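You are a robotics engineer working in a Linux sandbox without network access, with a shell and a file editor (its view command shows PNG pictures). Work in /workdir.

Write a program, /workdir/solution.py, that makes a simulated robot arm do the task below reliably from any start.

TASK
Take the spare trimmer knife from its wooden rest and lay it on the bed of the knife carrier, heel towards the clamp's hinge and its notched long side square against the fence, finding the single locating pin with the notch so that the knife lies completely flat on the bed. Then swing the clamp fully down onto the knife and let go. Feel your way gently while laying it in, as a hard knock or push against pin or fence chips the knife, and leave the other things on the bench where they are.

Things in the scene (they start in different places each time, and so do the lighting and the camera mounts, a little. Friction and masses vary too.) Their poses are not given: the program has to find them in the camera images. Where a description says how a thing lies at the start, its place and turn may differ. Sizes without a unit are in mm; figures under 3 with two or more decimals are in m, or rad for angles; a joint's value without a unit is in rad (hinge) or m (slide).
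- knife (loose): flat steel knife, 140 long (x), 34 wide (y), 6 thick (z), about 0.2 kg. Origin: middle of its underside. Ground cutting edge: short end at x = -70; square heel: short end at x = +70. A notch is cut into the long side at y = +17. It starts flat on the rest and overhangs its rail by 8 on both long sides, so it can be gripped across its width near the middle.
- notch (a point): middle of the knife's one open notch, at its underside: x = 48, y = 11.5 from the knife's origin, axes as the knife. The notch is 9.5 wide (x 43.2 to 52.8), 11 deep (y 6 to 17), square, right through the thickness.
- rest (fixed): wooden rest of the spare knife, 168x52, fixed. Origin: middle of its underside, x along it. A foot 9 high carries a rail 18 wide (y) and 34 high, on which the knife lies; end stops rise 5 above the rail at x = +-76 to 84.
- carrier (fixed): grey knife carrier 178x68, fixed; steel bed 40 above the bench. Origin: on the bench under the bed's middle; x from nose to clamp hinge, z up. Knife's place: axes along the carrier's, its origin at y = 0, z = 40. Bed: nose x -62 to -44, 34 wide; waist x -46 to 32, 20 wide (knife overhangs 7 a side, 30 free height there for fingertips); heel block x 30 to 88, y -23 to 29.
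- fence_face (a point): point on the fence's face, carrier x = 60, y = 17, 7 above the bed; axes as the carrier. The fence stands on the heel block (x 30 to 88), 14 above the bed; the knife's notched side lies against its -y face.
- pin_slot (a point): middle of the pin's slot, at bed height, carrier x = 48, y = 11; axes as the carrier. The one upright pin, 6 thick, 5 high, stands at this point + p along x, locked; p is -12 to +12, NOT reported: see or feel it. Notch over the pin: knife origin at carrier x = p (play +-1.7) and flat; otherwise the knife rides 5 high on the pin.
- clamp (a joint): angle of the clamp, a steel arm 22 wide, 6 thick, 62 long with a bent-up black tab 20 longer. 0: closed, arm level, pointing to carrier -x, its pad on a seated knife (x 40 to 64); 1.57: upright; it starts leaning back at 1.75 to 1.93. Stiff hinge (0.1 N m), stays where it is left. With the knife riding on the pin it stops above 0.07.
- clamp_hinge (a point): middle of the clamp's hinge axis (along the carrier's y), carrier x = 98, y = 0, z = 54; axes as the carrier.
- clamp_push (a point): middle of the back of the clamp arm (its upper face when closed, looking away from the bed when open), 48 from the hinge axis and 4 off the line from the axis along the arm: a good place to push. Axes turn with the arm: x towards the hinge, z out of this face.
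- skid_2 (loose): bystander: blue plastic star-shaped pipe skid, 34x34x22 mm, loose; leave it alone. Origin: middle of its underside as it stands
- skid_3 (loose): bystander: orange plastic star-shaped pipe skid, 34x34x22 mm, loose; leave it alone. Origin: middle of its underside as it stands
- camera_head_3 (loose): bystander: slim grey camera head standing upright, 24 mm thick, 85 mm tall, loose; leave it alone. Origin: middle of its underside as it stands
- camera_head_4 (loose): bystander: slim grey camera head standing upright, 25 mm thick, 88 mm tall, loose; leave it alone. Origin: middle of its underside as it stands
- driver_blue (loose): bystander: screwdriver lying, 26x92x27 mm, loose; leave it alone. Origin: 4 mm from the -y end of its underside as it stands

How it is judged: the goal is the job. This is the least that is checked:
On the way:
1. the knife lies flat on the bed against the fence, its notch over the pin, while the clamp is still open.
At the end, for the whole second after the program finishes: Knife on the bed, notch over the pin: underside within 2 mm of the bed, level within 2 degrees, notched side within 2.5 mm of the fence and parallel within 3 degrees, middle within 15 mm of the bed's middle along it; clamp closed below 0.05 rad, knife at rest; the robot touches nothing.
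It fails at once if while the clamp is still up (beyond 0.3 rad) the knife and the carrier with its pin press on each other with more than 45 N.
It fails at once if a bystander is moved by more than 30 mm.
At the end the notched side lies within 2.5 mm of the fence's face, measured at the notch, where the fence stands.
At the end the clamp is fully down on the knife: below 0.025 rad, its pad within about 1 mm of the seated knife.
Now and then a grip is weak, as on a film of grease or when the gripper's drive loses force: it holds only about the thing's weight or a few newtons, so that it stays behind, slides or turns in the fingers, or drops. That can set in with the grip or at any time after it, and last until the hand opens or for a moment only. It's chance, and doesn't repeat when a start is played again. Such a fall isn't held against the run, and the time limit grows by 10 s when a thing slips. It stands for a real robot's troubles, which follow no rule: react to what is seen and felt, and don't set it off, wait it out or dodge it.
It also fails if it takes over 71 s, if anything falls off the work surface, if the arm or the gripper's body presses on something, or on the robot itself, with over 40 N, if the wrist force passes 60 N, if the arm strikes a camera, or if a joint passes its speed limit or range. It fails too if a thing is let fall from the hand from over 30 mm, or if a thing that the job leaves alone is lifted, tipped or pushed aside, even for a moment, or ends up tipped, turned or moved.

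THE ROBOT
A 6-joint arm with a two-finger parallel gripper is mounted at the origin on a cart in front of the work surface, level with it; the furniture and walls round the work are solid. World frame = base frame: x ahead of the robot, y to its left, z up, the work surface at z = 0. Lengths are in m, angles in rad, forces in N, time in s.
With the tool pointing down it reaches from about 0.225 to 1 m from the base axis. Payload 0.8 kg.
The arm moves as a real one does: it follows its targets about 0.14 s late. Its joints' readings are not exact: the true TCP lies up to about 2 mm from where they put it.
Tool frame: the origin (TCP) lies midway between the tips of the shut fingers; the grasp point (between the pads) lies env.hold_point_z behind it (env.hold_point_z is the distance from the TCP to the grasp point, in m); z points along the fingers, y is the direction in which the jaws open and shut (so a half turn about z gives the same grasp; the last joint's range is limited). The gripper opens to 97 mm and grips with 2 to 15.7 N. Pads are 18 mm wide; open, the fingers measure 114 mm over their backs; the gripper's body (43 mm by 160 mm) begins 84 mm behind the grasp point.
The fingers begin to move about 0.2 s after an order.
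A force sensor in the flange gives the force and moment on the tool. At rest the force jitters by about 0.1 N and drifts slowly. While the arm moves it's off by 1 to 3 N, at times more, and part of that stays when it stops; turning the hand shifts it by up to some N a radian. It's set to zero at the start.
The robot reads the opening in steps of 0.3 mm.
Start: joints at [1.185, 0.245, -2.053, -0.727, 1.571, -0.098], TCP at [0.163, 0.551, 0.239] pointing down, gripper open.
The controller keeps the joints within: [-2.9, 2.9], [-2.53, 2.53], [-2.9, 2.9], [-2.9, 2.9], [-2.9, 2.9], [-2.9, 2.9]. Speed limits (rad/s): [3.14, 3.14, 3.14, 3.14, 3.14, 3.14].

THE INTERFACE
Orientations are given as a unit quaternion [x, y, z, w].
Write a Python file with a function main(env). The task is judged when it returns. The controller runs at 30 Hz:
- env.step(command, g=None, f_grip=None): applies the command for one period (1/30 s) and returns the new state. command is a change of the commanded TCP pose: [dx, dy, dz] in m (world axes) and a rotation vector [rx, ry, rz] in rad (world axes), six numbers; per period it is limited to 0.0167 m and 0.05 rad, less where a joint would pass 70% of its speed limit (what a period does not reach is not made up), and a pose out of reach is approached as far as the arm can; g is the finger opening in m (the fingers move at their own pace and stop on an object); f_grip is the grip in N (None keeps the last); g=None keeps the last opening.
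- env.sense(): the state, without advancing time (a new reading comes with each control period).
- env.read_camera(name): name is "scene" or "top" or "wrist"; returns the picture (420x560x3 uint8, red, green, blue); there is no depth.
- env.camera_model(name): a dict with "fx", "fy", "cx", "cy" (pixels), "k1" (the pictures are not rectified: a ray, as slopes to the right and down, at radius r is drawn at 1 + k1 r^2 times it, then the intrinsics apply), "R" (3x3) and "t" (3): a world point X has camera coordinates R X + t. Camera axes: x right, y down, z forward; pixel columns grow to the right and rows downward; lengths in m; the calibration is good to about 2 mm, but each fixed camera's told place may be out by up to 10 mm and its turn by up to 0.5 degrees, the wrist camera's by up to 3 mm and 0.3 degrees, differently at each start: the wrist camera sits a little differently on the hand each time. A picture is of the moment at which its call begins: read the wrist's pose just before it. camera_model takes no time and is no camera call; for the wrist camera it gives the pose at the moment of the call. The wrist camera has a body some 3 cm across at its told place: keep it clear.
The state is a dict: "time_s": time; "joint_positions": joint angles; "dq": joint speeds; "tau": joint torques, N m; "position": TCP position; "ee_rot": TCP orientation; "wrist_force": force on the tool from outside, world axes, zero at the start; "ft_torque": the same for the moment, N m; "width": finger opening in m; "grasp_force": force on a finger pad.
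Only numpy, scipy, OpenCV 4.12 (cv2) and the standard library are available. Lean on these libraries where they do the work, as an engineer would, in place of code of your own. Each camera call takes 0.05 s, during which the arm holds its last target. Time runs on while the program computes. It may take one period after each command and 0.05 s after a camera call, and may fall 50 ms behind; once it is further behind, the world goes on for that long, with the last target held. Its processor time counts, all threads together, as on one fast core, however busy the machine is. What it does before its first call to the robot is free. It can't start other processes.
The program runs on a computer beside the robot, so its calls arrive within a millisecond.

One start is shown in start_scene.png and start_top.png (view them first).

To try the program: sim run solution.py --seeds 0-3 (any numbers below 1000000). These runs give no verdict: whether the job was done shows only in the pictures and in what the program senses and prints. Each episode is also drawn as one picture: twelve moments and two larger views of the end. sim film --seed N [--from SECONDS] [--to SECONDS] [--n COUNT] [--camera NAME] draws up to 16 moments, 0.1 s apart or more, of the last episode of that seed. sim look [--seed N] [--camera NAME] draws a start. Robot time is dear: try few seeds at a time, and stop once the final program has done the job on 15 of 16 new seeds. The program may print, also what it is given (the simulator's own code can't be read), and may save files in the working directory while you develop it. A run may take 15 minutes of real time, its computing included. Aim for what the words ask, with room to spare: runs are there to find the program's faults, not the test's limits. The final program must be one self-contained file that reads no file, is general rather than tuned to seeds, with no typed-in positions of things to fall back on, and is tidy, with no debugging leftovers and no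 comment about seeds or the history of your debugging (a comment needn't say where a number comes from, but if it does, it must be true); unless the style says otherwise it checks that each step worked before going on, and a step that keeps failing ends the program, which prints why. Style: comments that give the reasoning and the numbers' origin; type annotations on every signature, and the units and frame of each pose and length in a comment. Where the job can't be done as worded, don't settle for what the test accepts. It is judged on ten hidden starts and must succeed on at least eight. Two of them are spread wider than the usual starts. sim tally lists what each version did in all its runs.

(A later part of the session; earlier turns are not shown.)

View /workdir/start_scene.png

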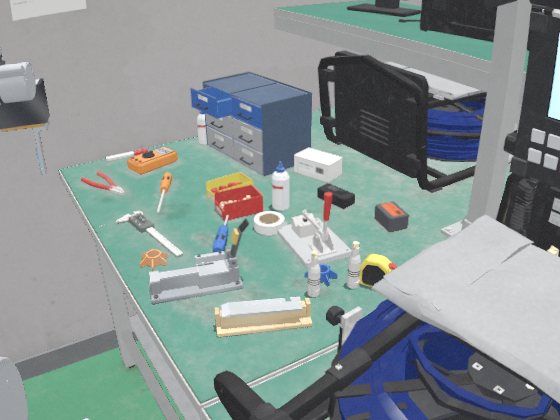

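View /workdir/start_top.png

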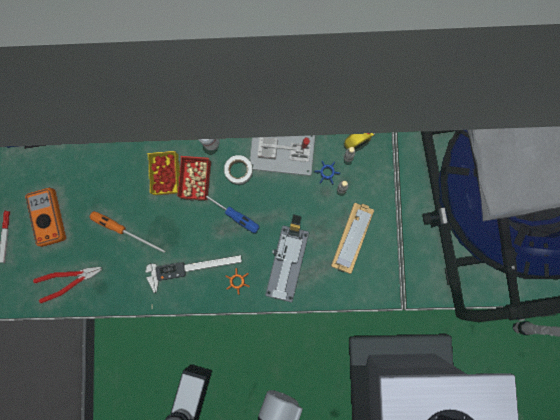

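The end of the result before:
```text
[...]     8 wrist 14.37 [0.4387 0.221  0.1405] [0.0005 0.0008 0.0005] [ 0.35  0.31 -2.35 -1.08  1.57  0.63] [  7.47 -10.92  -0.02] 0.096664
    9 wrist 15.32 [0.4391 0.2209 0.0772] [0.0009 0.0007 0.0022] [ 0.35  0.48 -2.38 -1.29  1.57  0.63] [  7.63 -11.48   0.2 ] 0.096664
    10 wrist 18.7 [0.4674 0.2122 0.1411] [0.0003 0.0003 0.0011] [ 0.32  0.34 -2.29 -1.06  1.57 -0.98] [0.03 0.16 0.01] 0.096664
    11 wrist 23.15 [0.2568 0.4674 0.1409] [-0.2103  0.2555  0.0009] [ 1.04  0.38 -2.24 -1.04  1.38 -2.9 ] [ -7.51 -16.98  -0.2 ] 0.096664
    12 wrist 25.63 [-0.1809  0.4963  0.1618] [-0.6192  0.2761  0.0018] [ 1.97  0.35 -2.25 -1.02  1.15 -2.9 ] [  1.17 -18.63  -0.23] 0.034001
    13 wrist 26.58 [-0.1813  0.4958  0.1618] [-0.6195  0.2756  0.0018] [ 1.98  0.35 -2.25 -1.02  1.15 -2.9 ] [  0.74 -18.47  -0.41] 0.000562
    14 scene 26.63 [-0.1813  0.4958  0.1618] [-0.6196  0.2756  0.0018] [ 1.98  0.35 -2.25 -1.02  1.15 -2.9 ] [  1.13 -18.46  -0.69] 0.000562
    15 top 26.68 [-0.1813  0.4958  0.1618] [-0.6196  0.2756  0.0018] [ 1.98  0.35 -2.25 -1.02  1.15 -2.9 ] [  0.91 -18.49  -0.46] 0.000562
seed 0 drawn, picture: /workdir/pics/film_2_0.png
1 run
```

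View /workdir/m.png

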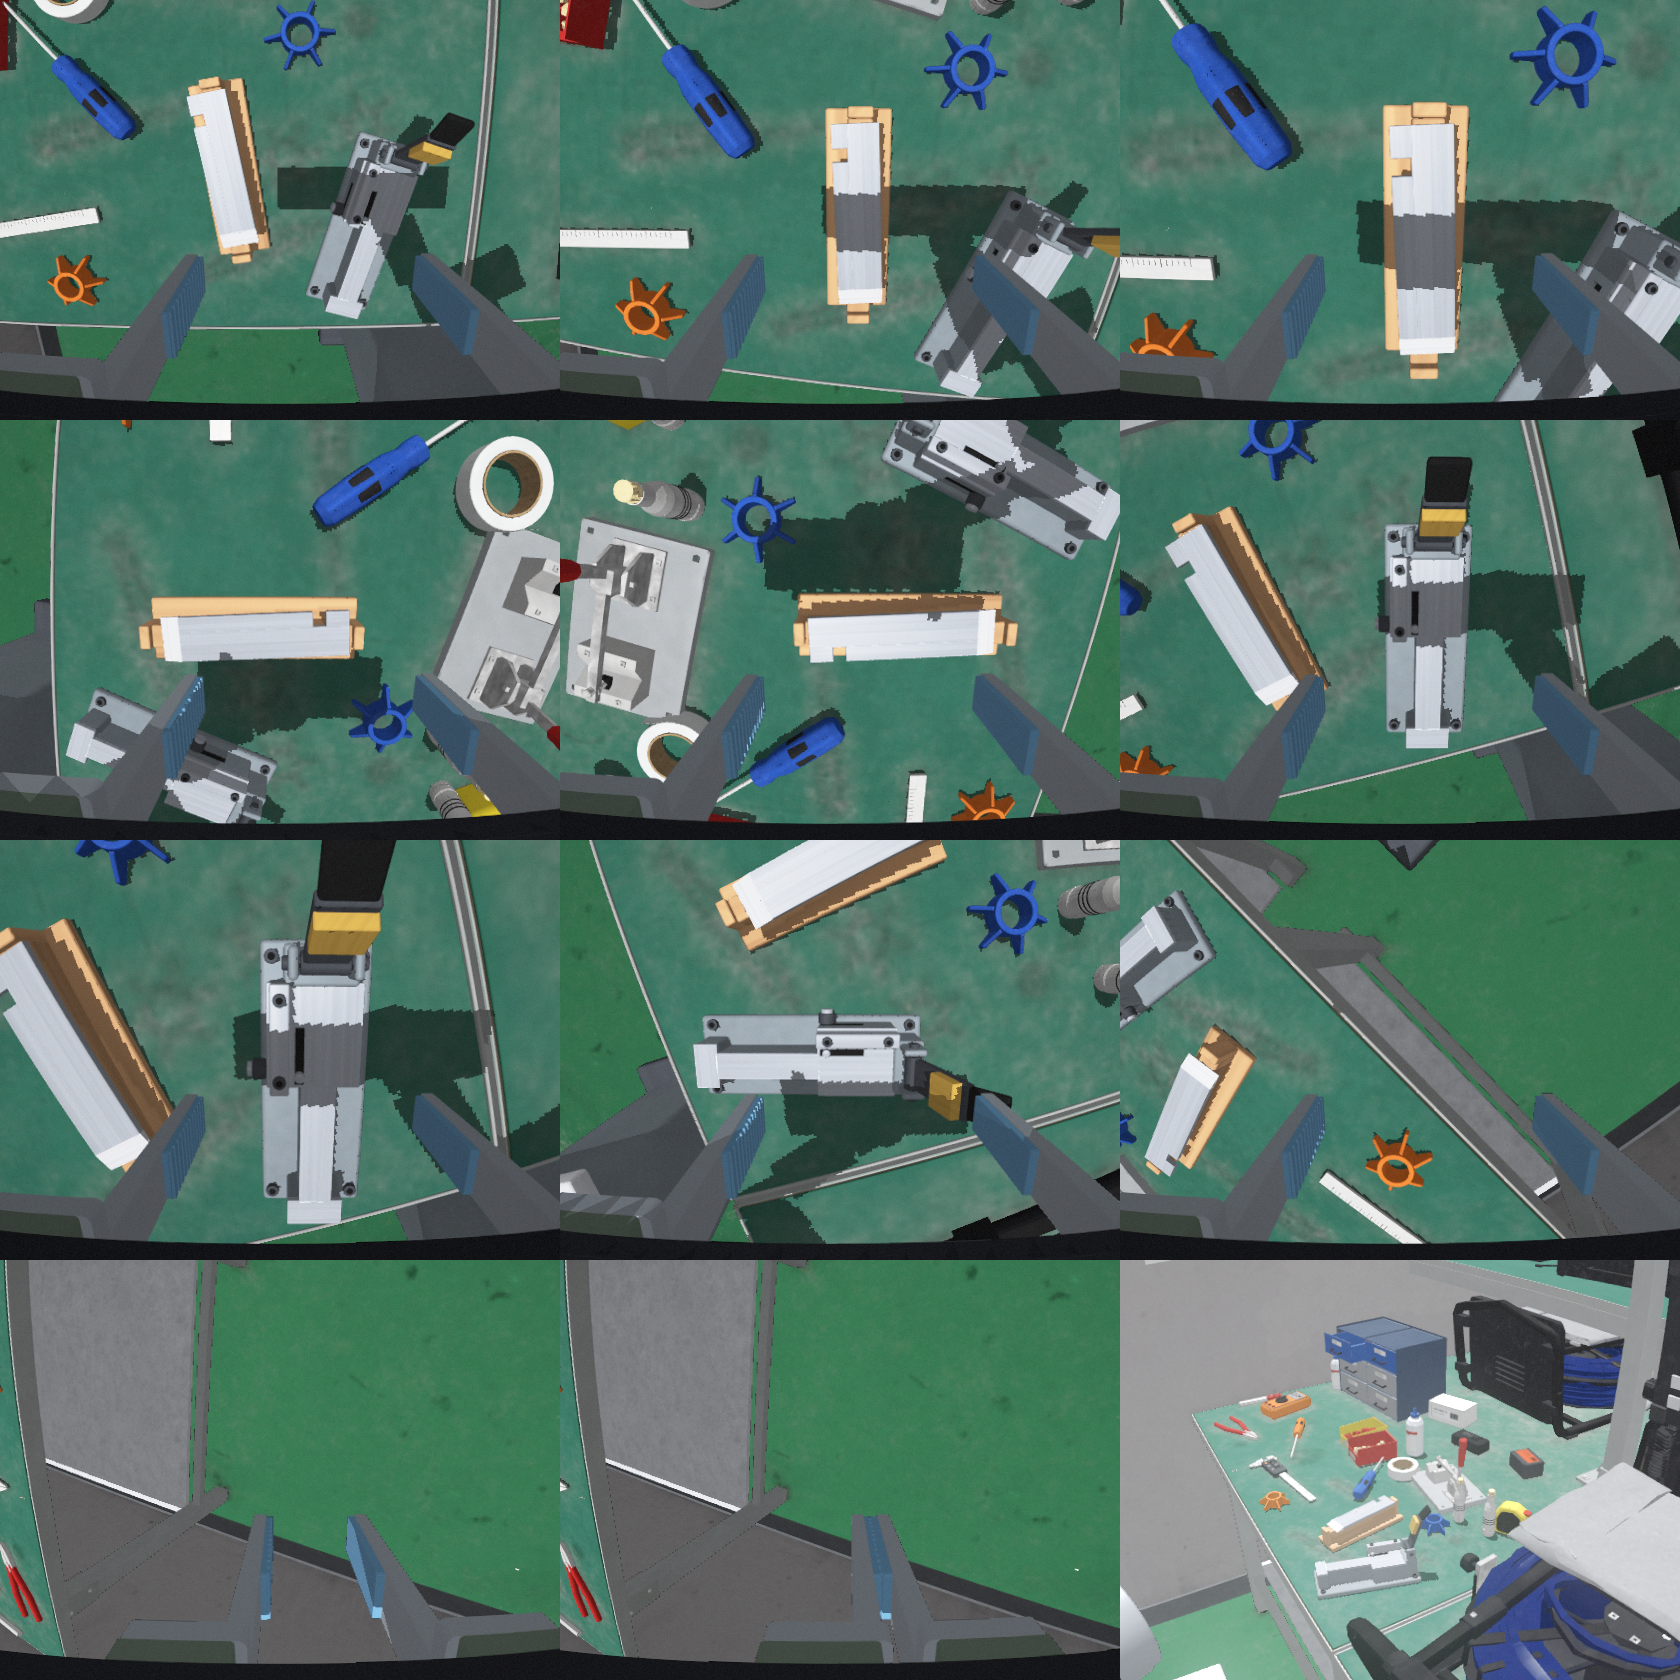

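```bash
cd /workdir; python3 -c "
import pickle,cv2,numpy as np
o=pickle.load(open('d/p0.pkl','rb'))
z=lambda i,x0,y0,x1,y1,k:cv2.resize(o[i][3][y0:y1,x0:x1,::-1],None,fx=k,fy=k,interpolation=cv2.INTER_CUBIC)
cv2.imwrite('m.png',np.hstack([z(9,230,0,400,400,4),z(8,230,0,400,400,4)]))
cv2.imwrite('m2.png',z(10,120,150,470,310,5))
cv2.imwrite('m3.png',z(1,180,230,380,370,7))
"
```

View /workdir/m.png

View /workdir/m2.png

View /workdir/pics/film_2_0.png

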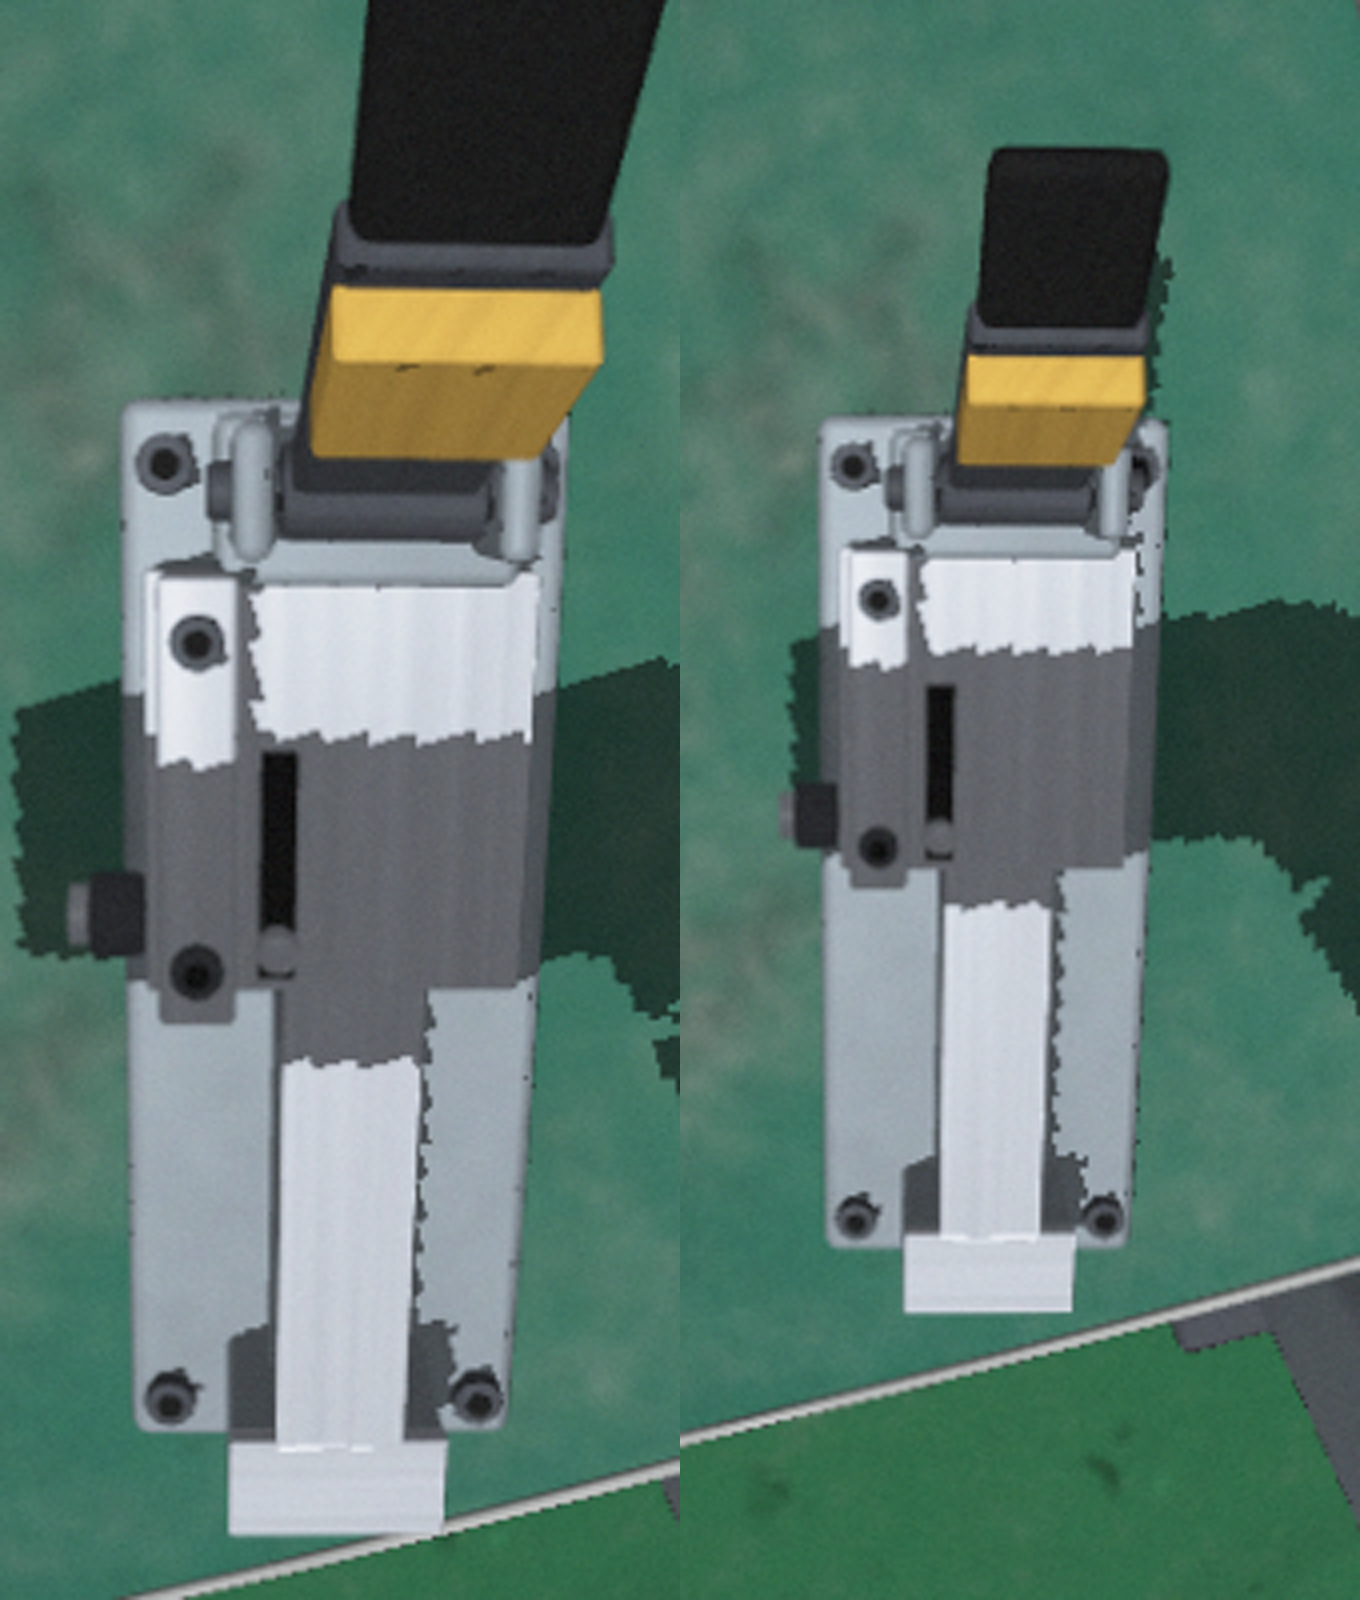

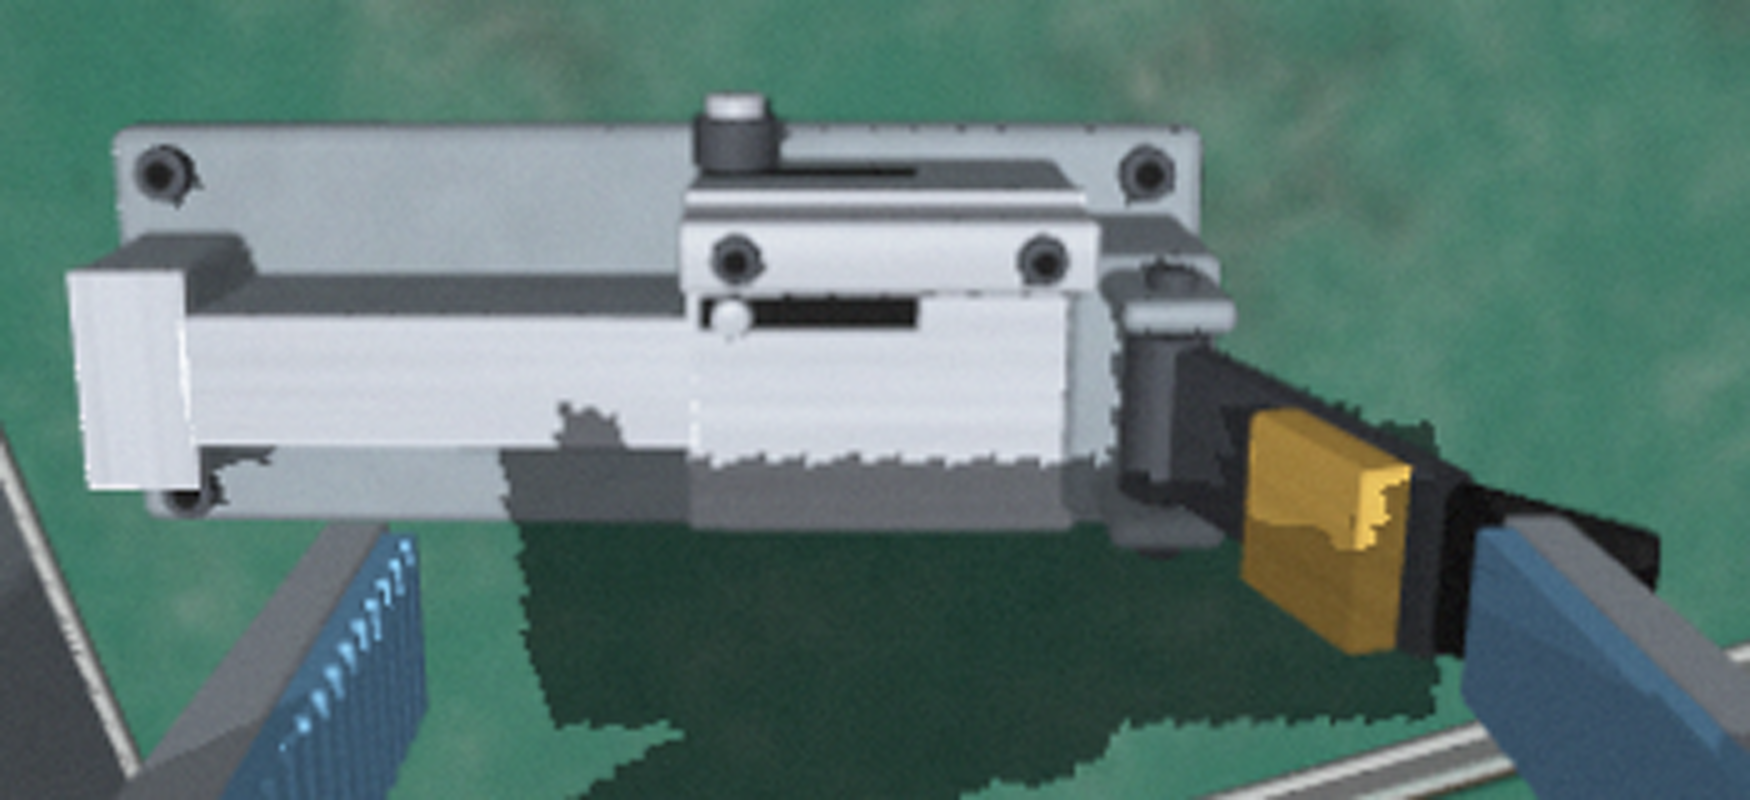

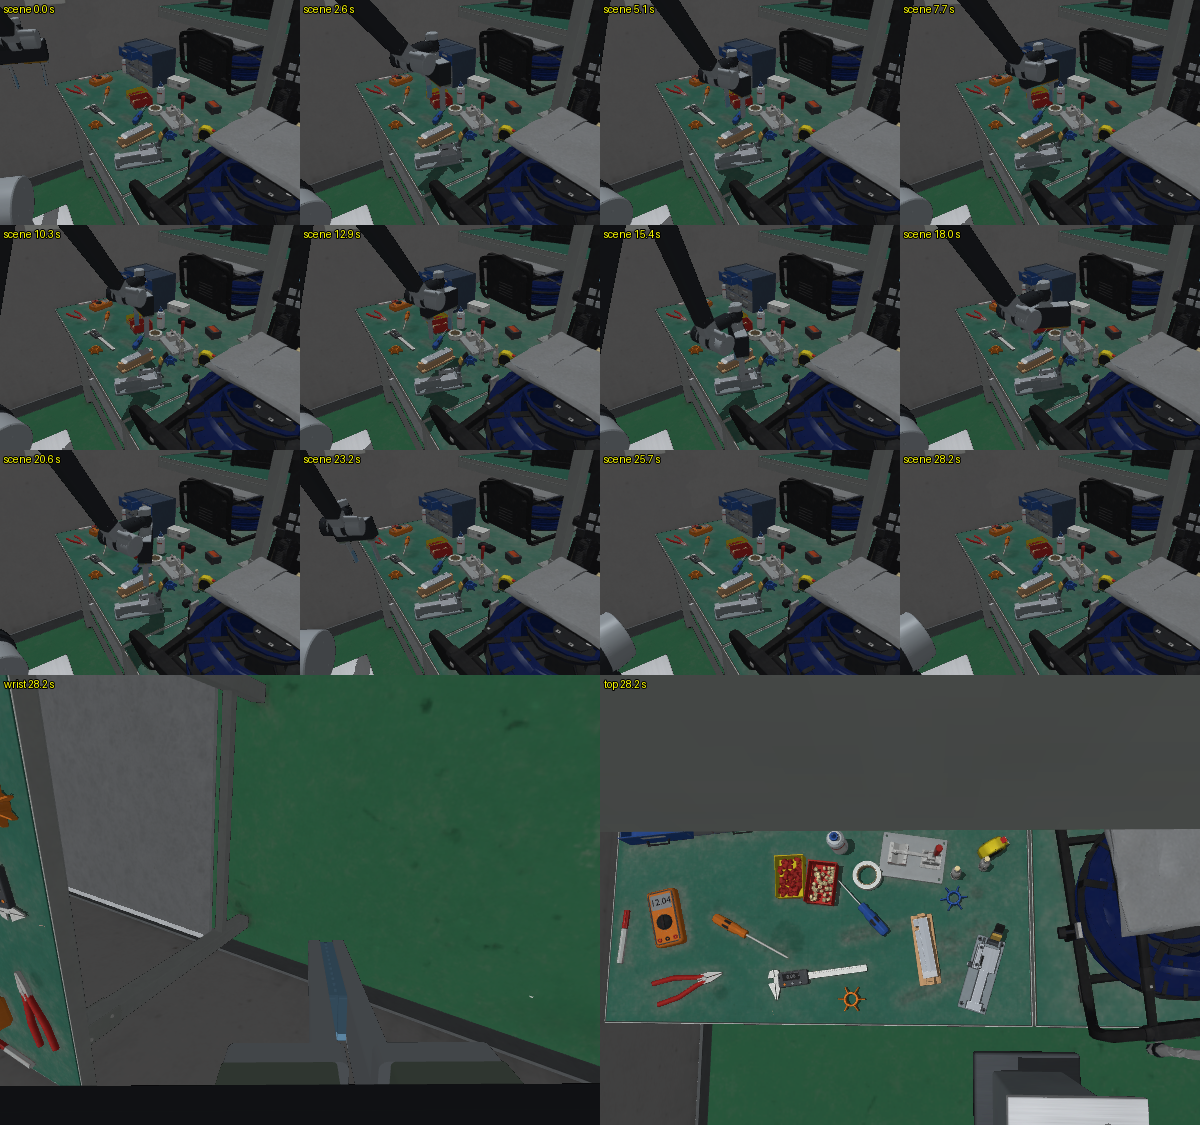

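```bash
cd /workdir; cat > geo.py <<'E'
import pickle,cv2,numpy as np
from scipy.spatial.transform import Rotation as Rot
from scipy.optimize import least_squares
np.set_printoptions(precision=2,suppress=True,linewidth=150)
o=pickle.load(open('d/p0.pkl','rb'))
for n,s,m,im in o[2:12]:
    R=Rot.from_quat(s['ee_rot']).as_matrix(); c=-m['R'].T@m['t']
    print(1000*R.T@(c-s['position']), np.degrees(Rot.from_matrix(R.T@m['R'].T).as_euler('xyz')))
def proj(m,X):
    c=m['R']@X+m['t']; x=c[:2]/c[2]; x=x*(1+m['k1']*x@x); return np.array([m['fx']*x[0]+m['cx'],m['fy']*x[1]+m['cy']])
a=lambda x,y:(9,np.array([(x+.5)/4-.5+230,(y+.5)/4-.5]))
b=lambda x,y:(8,np.array([(x-680+.5)/4-.5+230,(y+.5)/4-.5]))
c=lambda x,y:(10,np.array([(x+.5)/5-.5+120,(y+.5)/5-.5+150]))
pts={'noseL':[a(229,1534),b(904,1311),c(68,271)],'noseR':[a(443,1534),b(1072,1311),c(90,489)],
'fs1':[a(197,643),b(878,600),c(1044,262)],'fs2':[a(197,973),b(877,848),c(736,261)],
'bsHL':[a(164,464),b(853,466),c(1148,175)],'bsNL':[a(170,1404),b(855,1221),c(160,175)],'bsNR':[a(479,1404),b(1104,1221)],
'slotHR':[a(297,752),b(955,686),c(918,328)],'slotHL':[a(262,752),b(926,686),c(918,298)],'pin':[a(277,945),b(938,833),c(731,317)],
'fenceHL':[a(159,577),b(850,551),c(1098,222)],'fenceNR':[a(235,1023),b(906,887),c(683,291)],
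'baseHL':[a(122,401),b(818,419),c(1200,130)],'baseNL':[a(135,1430),b(828,1247),c(114,130)],
'padTL':[a(333,362),b(967,404),c(1362,470)],'padTLb':[a(332,288),b(967,355),c(1410,466)],'padBL':[a(311,452),b(958,463),c(1252,418)],
'tabL':[b(990,149),c(1660,535)]}
W={}
for k,ob in pts.items():
    r=least_squares(lambda X:np.concatenate([proj(o[i][2],X)-u for i,u in ob]),[.45,.2,.04]); W[k]=r.x; print(k,r.x*1000,r.fun)
e=W['bsHL']-W['bsNL']; yaw=np.arctan2(e[1],e[0]); R=Rot.from_euler('z',yaw).as_matrix()
O=(W['noseL']+W['noseR'])/2-R@[-.062,0,.04]
print(yaw,O)
for k in W: print(k,1000*R.T@(W[k]-O))
z=lambda i,x0,y0,x1,y1,k:cv2.resize(o[i][3][y0:y1,x0:x1,::-1],None,fx=k,fy=k,interpolation=cv2.INTER_CUBIC)
cv2.imwrite('m.png',np.vstack([z(2,100,240,520,420,4),z(12,100,240,520,420,4)]))
cv2.imwrite('m2.png',np.vstack([z(6,120,160,400,260,6),z(7,210,160,490,260,6)]))
E
python3 geo.py
```

View /workdir/m.png

View /workdir/m2.png

```text
[  63.85  -11.78 -153.94] [-14.    -0.06  89.99]
[  63.85  -11.78 -153.94] [-14.    -0.06  89.99]
[  63.85  -11.78 -153.94] [-14.    -0.06  89.99]
[  63.85  -11.78 -153.94] [-14.    -0.06  89.99]
[  63.85  -11.78 -153.94] [-14.    -0.06  89.99]
[  63.85  -11.78 -153.94] [-14.    -0.06  89.99]
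[  63.85  -11.78 -153.94] [-14.    -0.06  89.99]
[  63.85  -11.78 -153.94] [-14.    -0.06  89.99]
[  63.85  -11.78 -153.94] [-14.    -0.06  90.  ]
[  63.85  -11.78 -153.94] [-14.    -0.06  89.99]
noseL [357.08 253.59  51.98] [ 0.35  0.92  0.41 -1.27 -0.16 -0.79]
noseR [348.4  222.56  52.64] [ 0.47  0.96  0.44 -1.24 -0.12 -1.02]
fs1 [488.23 220.78  71.37] [-0.44  0.04  0.35 -0.37 -0.33  0.27]
fs2 [450.29 231.75  69.84] [-0.34  0.55  0.6  -0.93 -0.2  -0.14]
bsHL [509.29 219.7   32.08] [-0.24 -0.28  0.24  0.27 -0.11  0.07]
bsNL [365.11 261.3   27.39] [ 0.13  0.86  0.73 -0.9   0.1  -0.85]
bsNR [345.62 212.19  19.66] [-0.21  0.06  0.26 -0.07]
slotHR [470.3  213.01  56.64] [ 0.04  0.36 -0.11 -0.67 -0.19  0.05]
slotHL [471.57 217.32  57.12] [-0.24  0.46  0.43 -0.63 -0.01 -0.12]
pin [446.54 222.06  56.44] [ 0.13  0.77  0.61 -0.55  0.44 -0.82]
fenceHL [496.38 223.    67.7 ] [-0.58 -0.25  0.35 -0.18 -0.55  0.46]
fenceNR [442.14 229.3   67.57] [-0.29  0.47  0.4  -0.94 -0.31  0.01]
baseHL [519.22 223.19  27.05] [-0.56 -0.15  0.69  0.06 -0.14  0.04]
baseNL [358.34 269.63  22.34] [ 0.2   0.8   0.45 -1.02 -0.06 -0.64]
padTL [510.19 203.59 123.9 ] [-0.56 -1.02 -0.04  0.47 -1.33  1.  ]
padTLb [515.42 202.08 122.44] [-0.44 -1.28 -0.08  0.85 -1.39  0.8 ]
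padBL [504.37 205.32 104.59] [-0.01 -0.01  0.01  0.02 -0.    0.  ]
tabL [533.91 195.56 139.1 ] [-0.41 -0.45 -0.56  0.44]
-0.28088248218742484 [0.41 0.22 0.01]
noseL [-62.13  16.11  39.67]
noseR [-61.87 -16.11  40.33]
fs1 [72.97 20.94 59.06]
fs2 [33.48 20.97 57.53]
bsHL [93.51 25.75 19.77]
bsNL [-56.55  25.75  15.08]
bsNR [-61.67 -26.85   7.35]
slotHR [57.9   8.5  44.33]
slotHL [57.93 13.   44.81]
pin [32.57 10.62 44.13]
fenceHL [80.19 25.34 55.39]
fenceNR [26.33 16.35 55.26]
baseHL [102.09  31.85  14.74]
baseNL [-65.36  31.87  10.03]
padTL [ 98.84  10.52 111.59]
padTLb [104.28  10.52 110.13]
padBL [92.77 10.56 92.28]
tabL [123.85   9.37 126.79]
```

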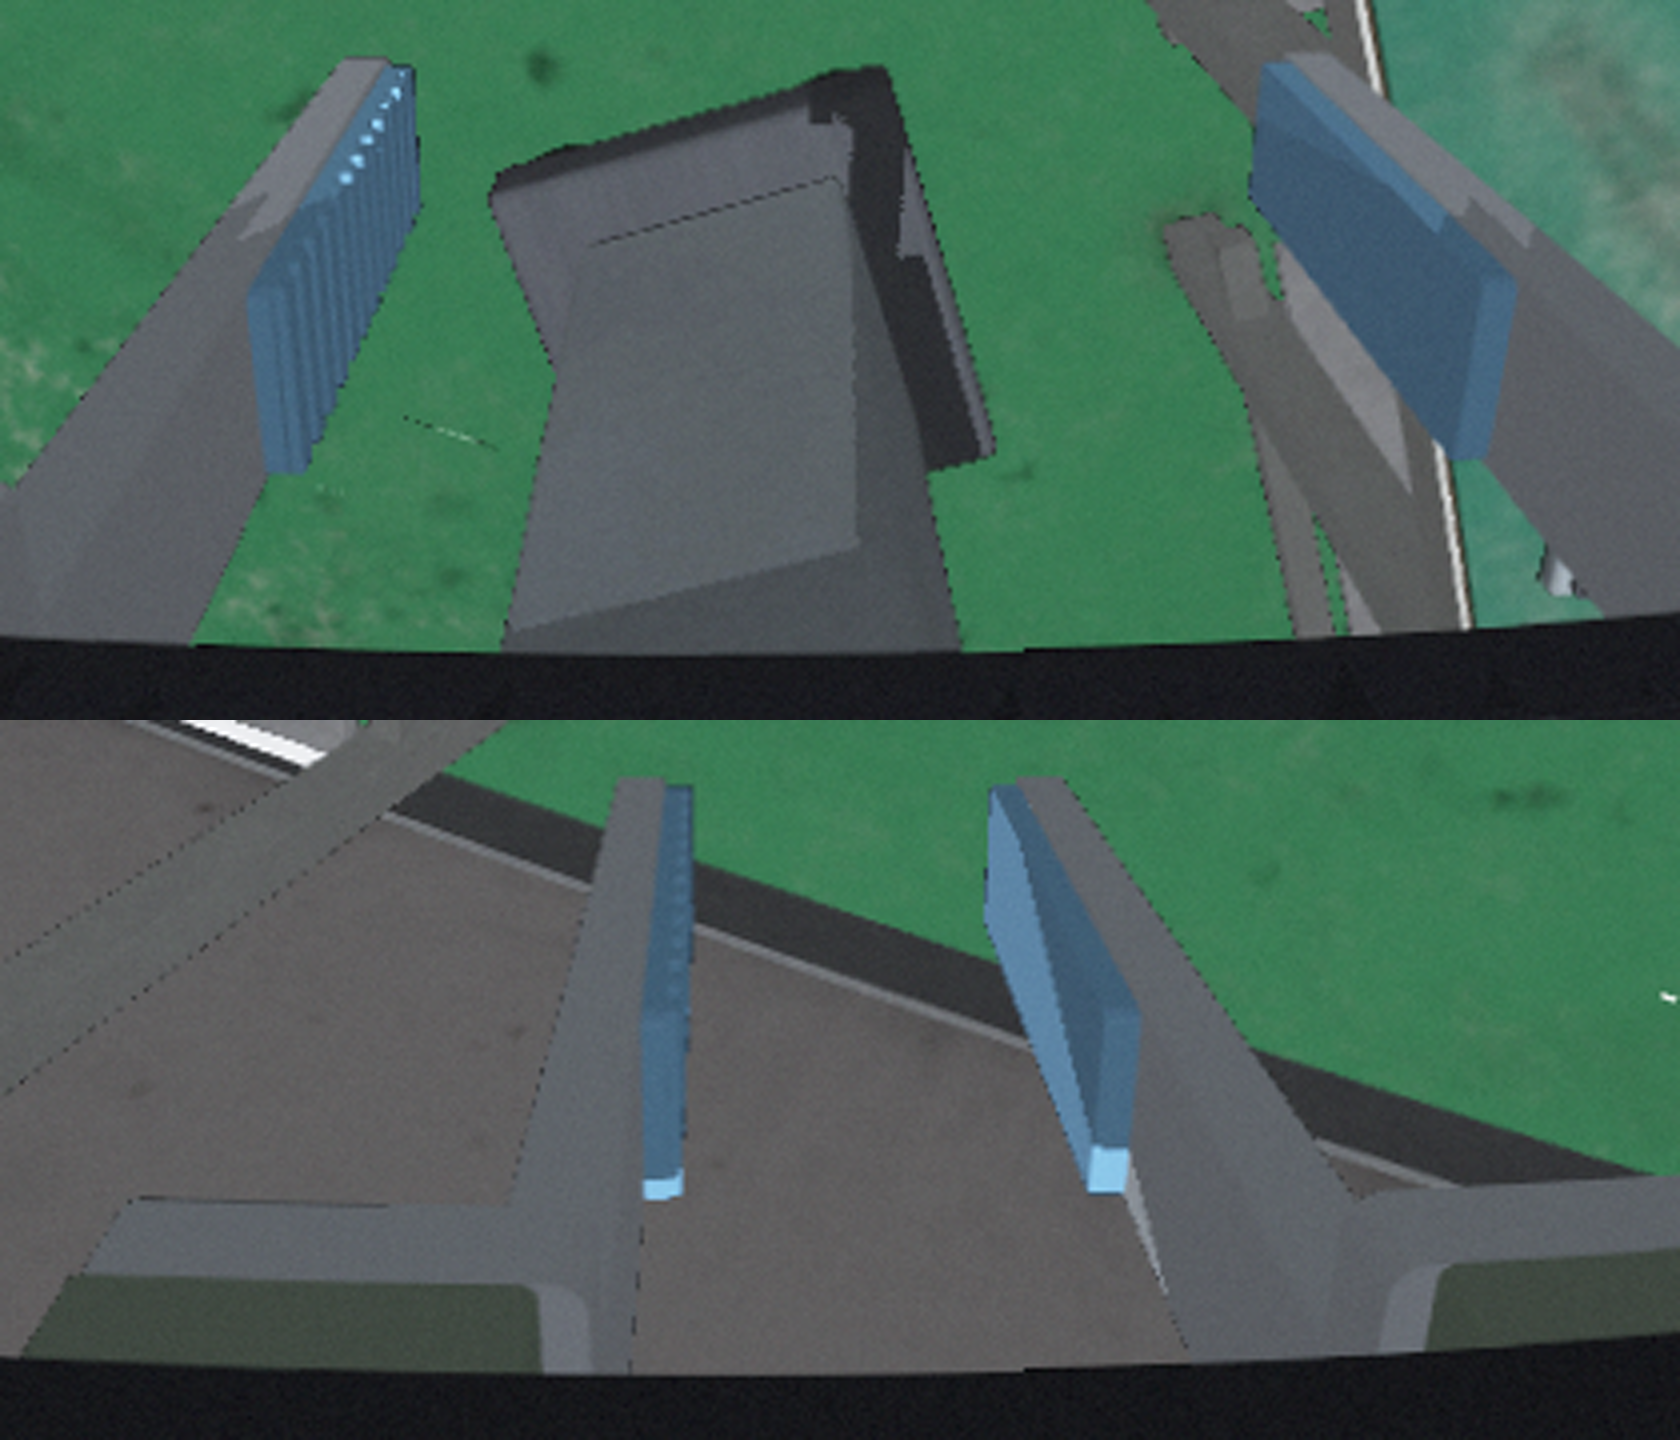

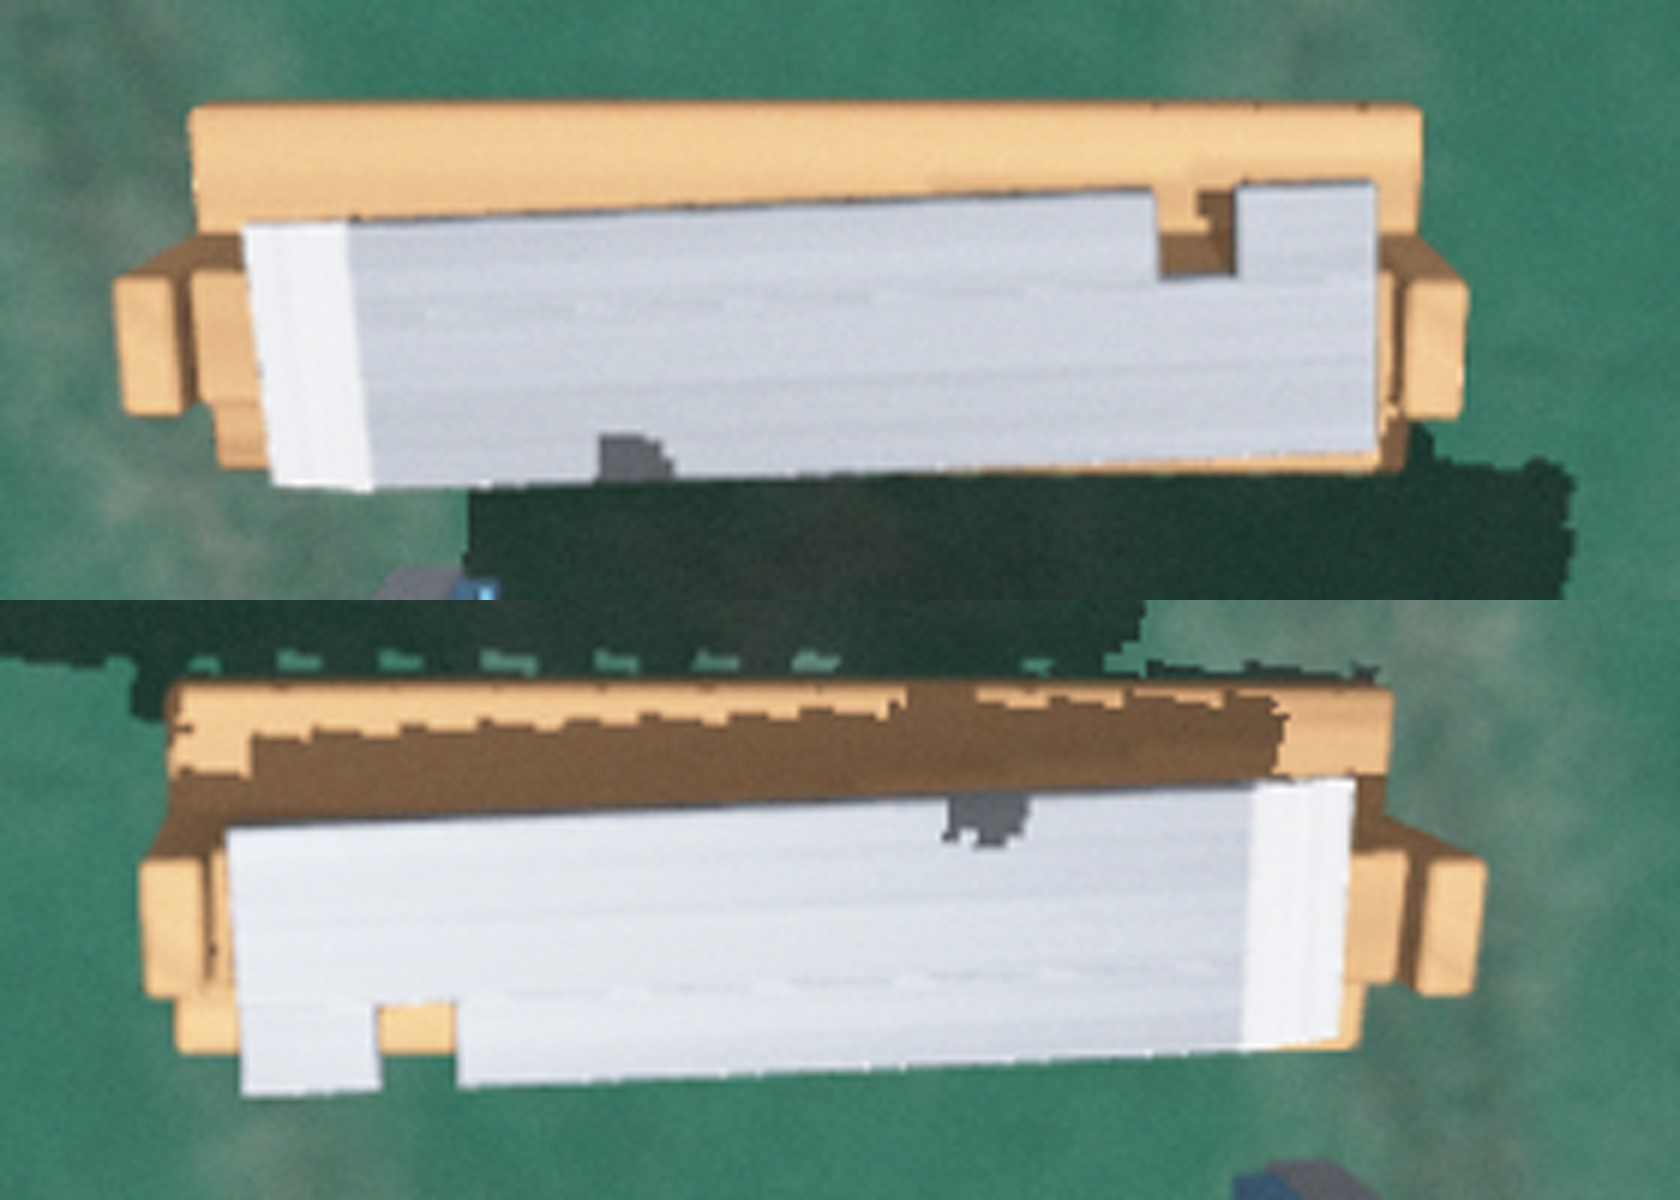

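```bash
cd /workdir; cat >> geo.py <<'E'
print('-----')
pts['heelNR']=[a(521,987),b(1124,867),c(692,527)]
pts['baseHR']=[b(1168,421)]
pts['baseNR']=[a(506,1430),b(1128,1247),c(148,518)]
pts['slotN']=[a(278,980),b(938,860),c(701,313)]
del pts['baseHR']
known={'noseL':[-62,17,40],'noseR':[-62,-17,40],'fenceNR':[30,17,54],'heelNR':[30,-23,40],'fenceHL':[88,np.nan,54],'slotHR':[np.nan,np.nan,40],'slotHL':[np.nan,np.nan,40],'slotN':[np.nan,11,40]}
keys=list(pts)
def cam(i,h):
    m=dict(o[i][2]); dR=Rot.from_rotvec(h[3:]).as_matrix(); m['R']=dR@m['R']; m['t']=dR@m['t']+h[:3]/1000; return m
def f(x):
    h=x[:6]; O=x[6:9]; R=Rot.from_euler('z',x[9]).as_matrix(); P=x[10:].reshape(-1,3); r=[h[:3]/6,h[3:]/.01,[O[2]/4]]
    for k,p in zip(keys,P):
        for i,u in pts[k]: r.append(proj(cam(i,h),(O+R@p)/1000)-u)
        if k in known: r.append(np.nan_to_num(p-known[k])*5)
    return np.concatenate(r)
x0=np.r_[np.zeros(6),410,220,0,yaw,np.tile([0,0,40.],len(keys))]
r=least_squares(f,x0,x_scale='jac'); x=r.x; print(x[:3],np.degrees(x[3:6]),x[6:10],np.std(r.fun))
for k,p in zip(keys,x[10:].reshape(-1,3)): print(k,p)
h=x[:6]
def ray(m,u):
    d=np.array([(u[0]-m['cx'])/m['fx'],(u[1]-m['cy'])/m['fy']]); x=d.copy()
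    for _ in range(9): x=d/(1+m['k1']*x@x)
    return -m['R'].T@m['t'], m['R'].T@np.r_[x,1]
for hh in (h,h*0):
  for i,off,L in ((2,0,[(-1,414,68),(-1,421,207),(-1,307,471),(-1,283,288),(1,1262,66),(1,1250,196),(1,1451,458),(1,1482,277)]),(12,720,[(-1,692,787),(-1,683,1197),(1,991,787),(1,985,915),(1,1088,1191),(1,1104,1008)])):
    s=o[i][1]; R=Rot.from_quat(s['ee_rot']).as_matrix()
    for sg,u,v in L:
        c0,d=ray(cam(i,hh),[(u+.5)/4-.5+100,(v-off+.5)/4-.5+240]); c0=R.T@(c0-s['position']); d=R.T@d
        print(i,sg,1000*(c0+d*(sg*s['width']/2-c0[1])/d[1]))
E
python3 geo.py | sed -n '/-----/,$p'
```

```text
-----
[ 1.07  3.79 -0.33] [ 0.08 -0.23 -0.08] [407.44 221.61   0.3  508.66] 0.26710931302586505
noseL [-61.98  17.01  40.  ]
noseR [-62.02 -16.99  40.02]
fs1 [79.83 21.99 55.98]
fs2 [37.84 22.09 56.11]
bsHL [101.9   26.97  13.99]
bsNL [-55.71  27.11  14.72]
bsNR [-54.15 -26.29  17.59]
slotHR [63.64  8.54 40.  ]
slotHL [63.61 13.32 40.01]
pin [36.83 10.99 41.63]
fenceHL [87.89 26.73 53.99]
fenceNR [30.07 17.04 53.98]
baseHL [111.07  33.49   8.86]
baseNL [-64.74  33.51   9.73]
padTL [107.95  10.77 110.52]
padTLb [113.88  10.78 109.04]
padBL [101.26  10.79  90.04]
tabL [134.12   9.6  127.43]
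heelNR [ 30.04 -23.04  39.99]
baseNR [-64.95 -33.12  10.07]
slotN [31.57 10.97 40.01]
2 -1 [  7.77 -48.33  -0.33]
2 -1 [ -9.18 -48.33  -1.35]
2 -1 [ -9.48 -48.33 -49.98]
2 -1 [  8.67 -48.33 -51.03]
2 1 [ 8.37 48.33 -2.12]
2 1 [-7.59 48.33 -2.73]
2 1 [ -7.54  48.33 -52.58]
2 1 [  9.55  48.33 -52.37]
12 -1 [  1.65 -17.    15.78]
12 -1 [-22.   -17.   -33.52]
12 1 [ 8.75 17.   -2.71]
12 1 [-6.78 17.   -3.19]
12 1 [ -7.37  17.   -52.83]
12 1 [  9.59  17.   -52.68]
2 -1 [  3.63 -48.33   0.26]
2 -1 [-13.54 -48.33  -0.71]
2 -1 [-14.36 -48.33 -49.37]
2 -1 [  4.12 -48.33 -50.47]
2 1 [ 5.46 48.33 -4.17]
2 1 [-10.38  48.33  -4.77]
2 1 [-10.14  48.33 -54.57]
2 1 [  6.75  48.33 -54.38]
12 -1 [ -6.93 -17.    28.05]
12 -1 [-37.  -17.  -19.2]
12 1 [ 6.3  17.   -6.11]
12 1 [-8.97 17.   -6.6 ]
12 1 [ -9.11  17.   -56.14]
12 1 [  7.46  17.   -55.99]
```

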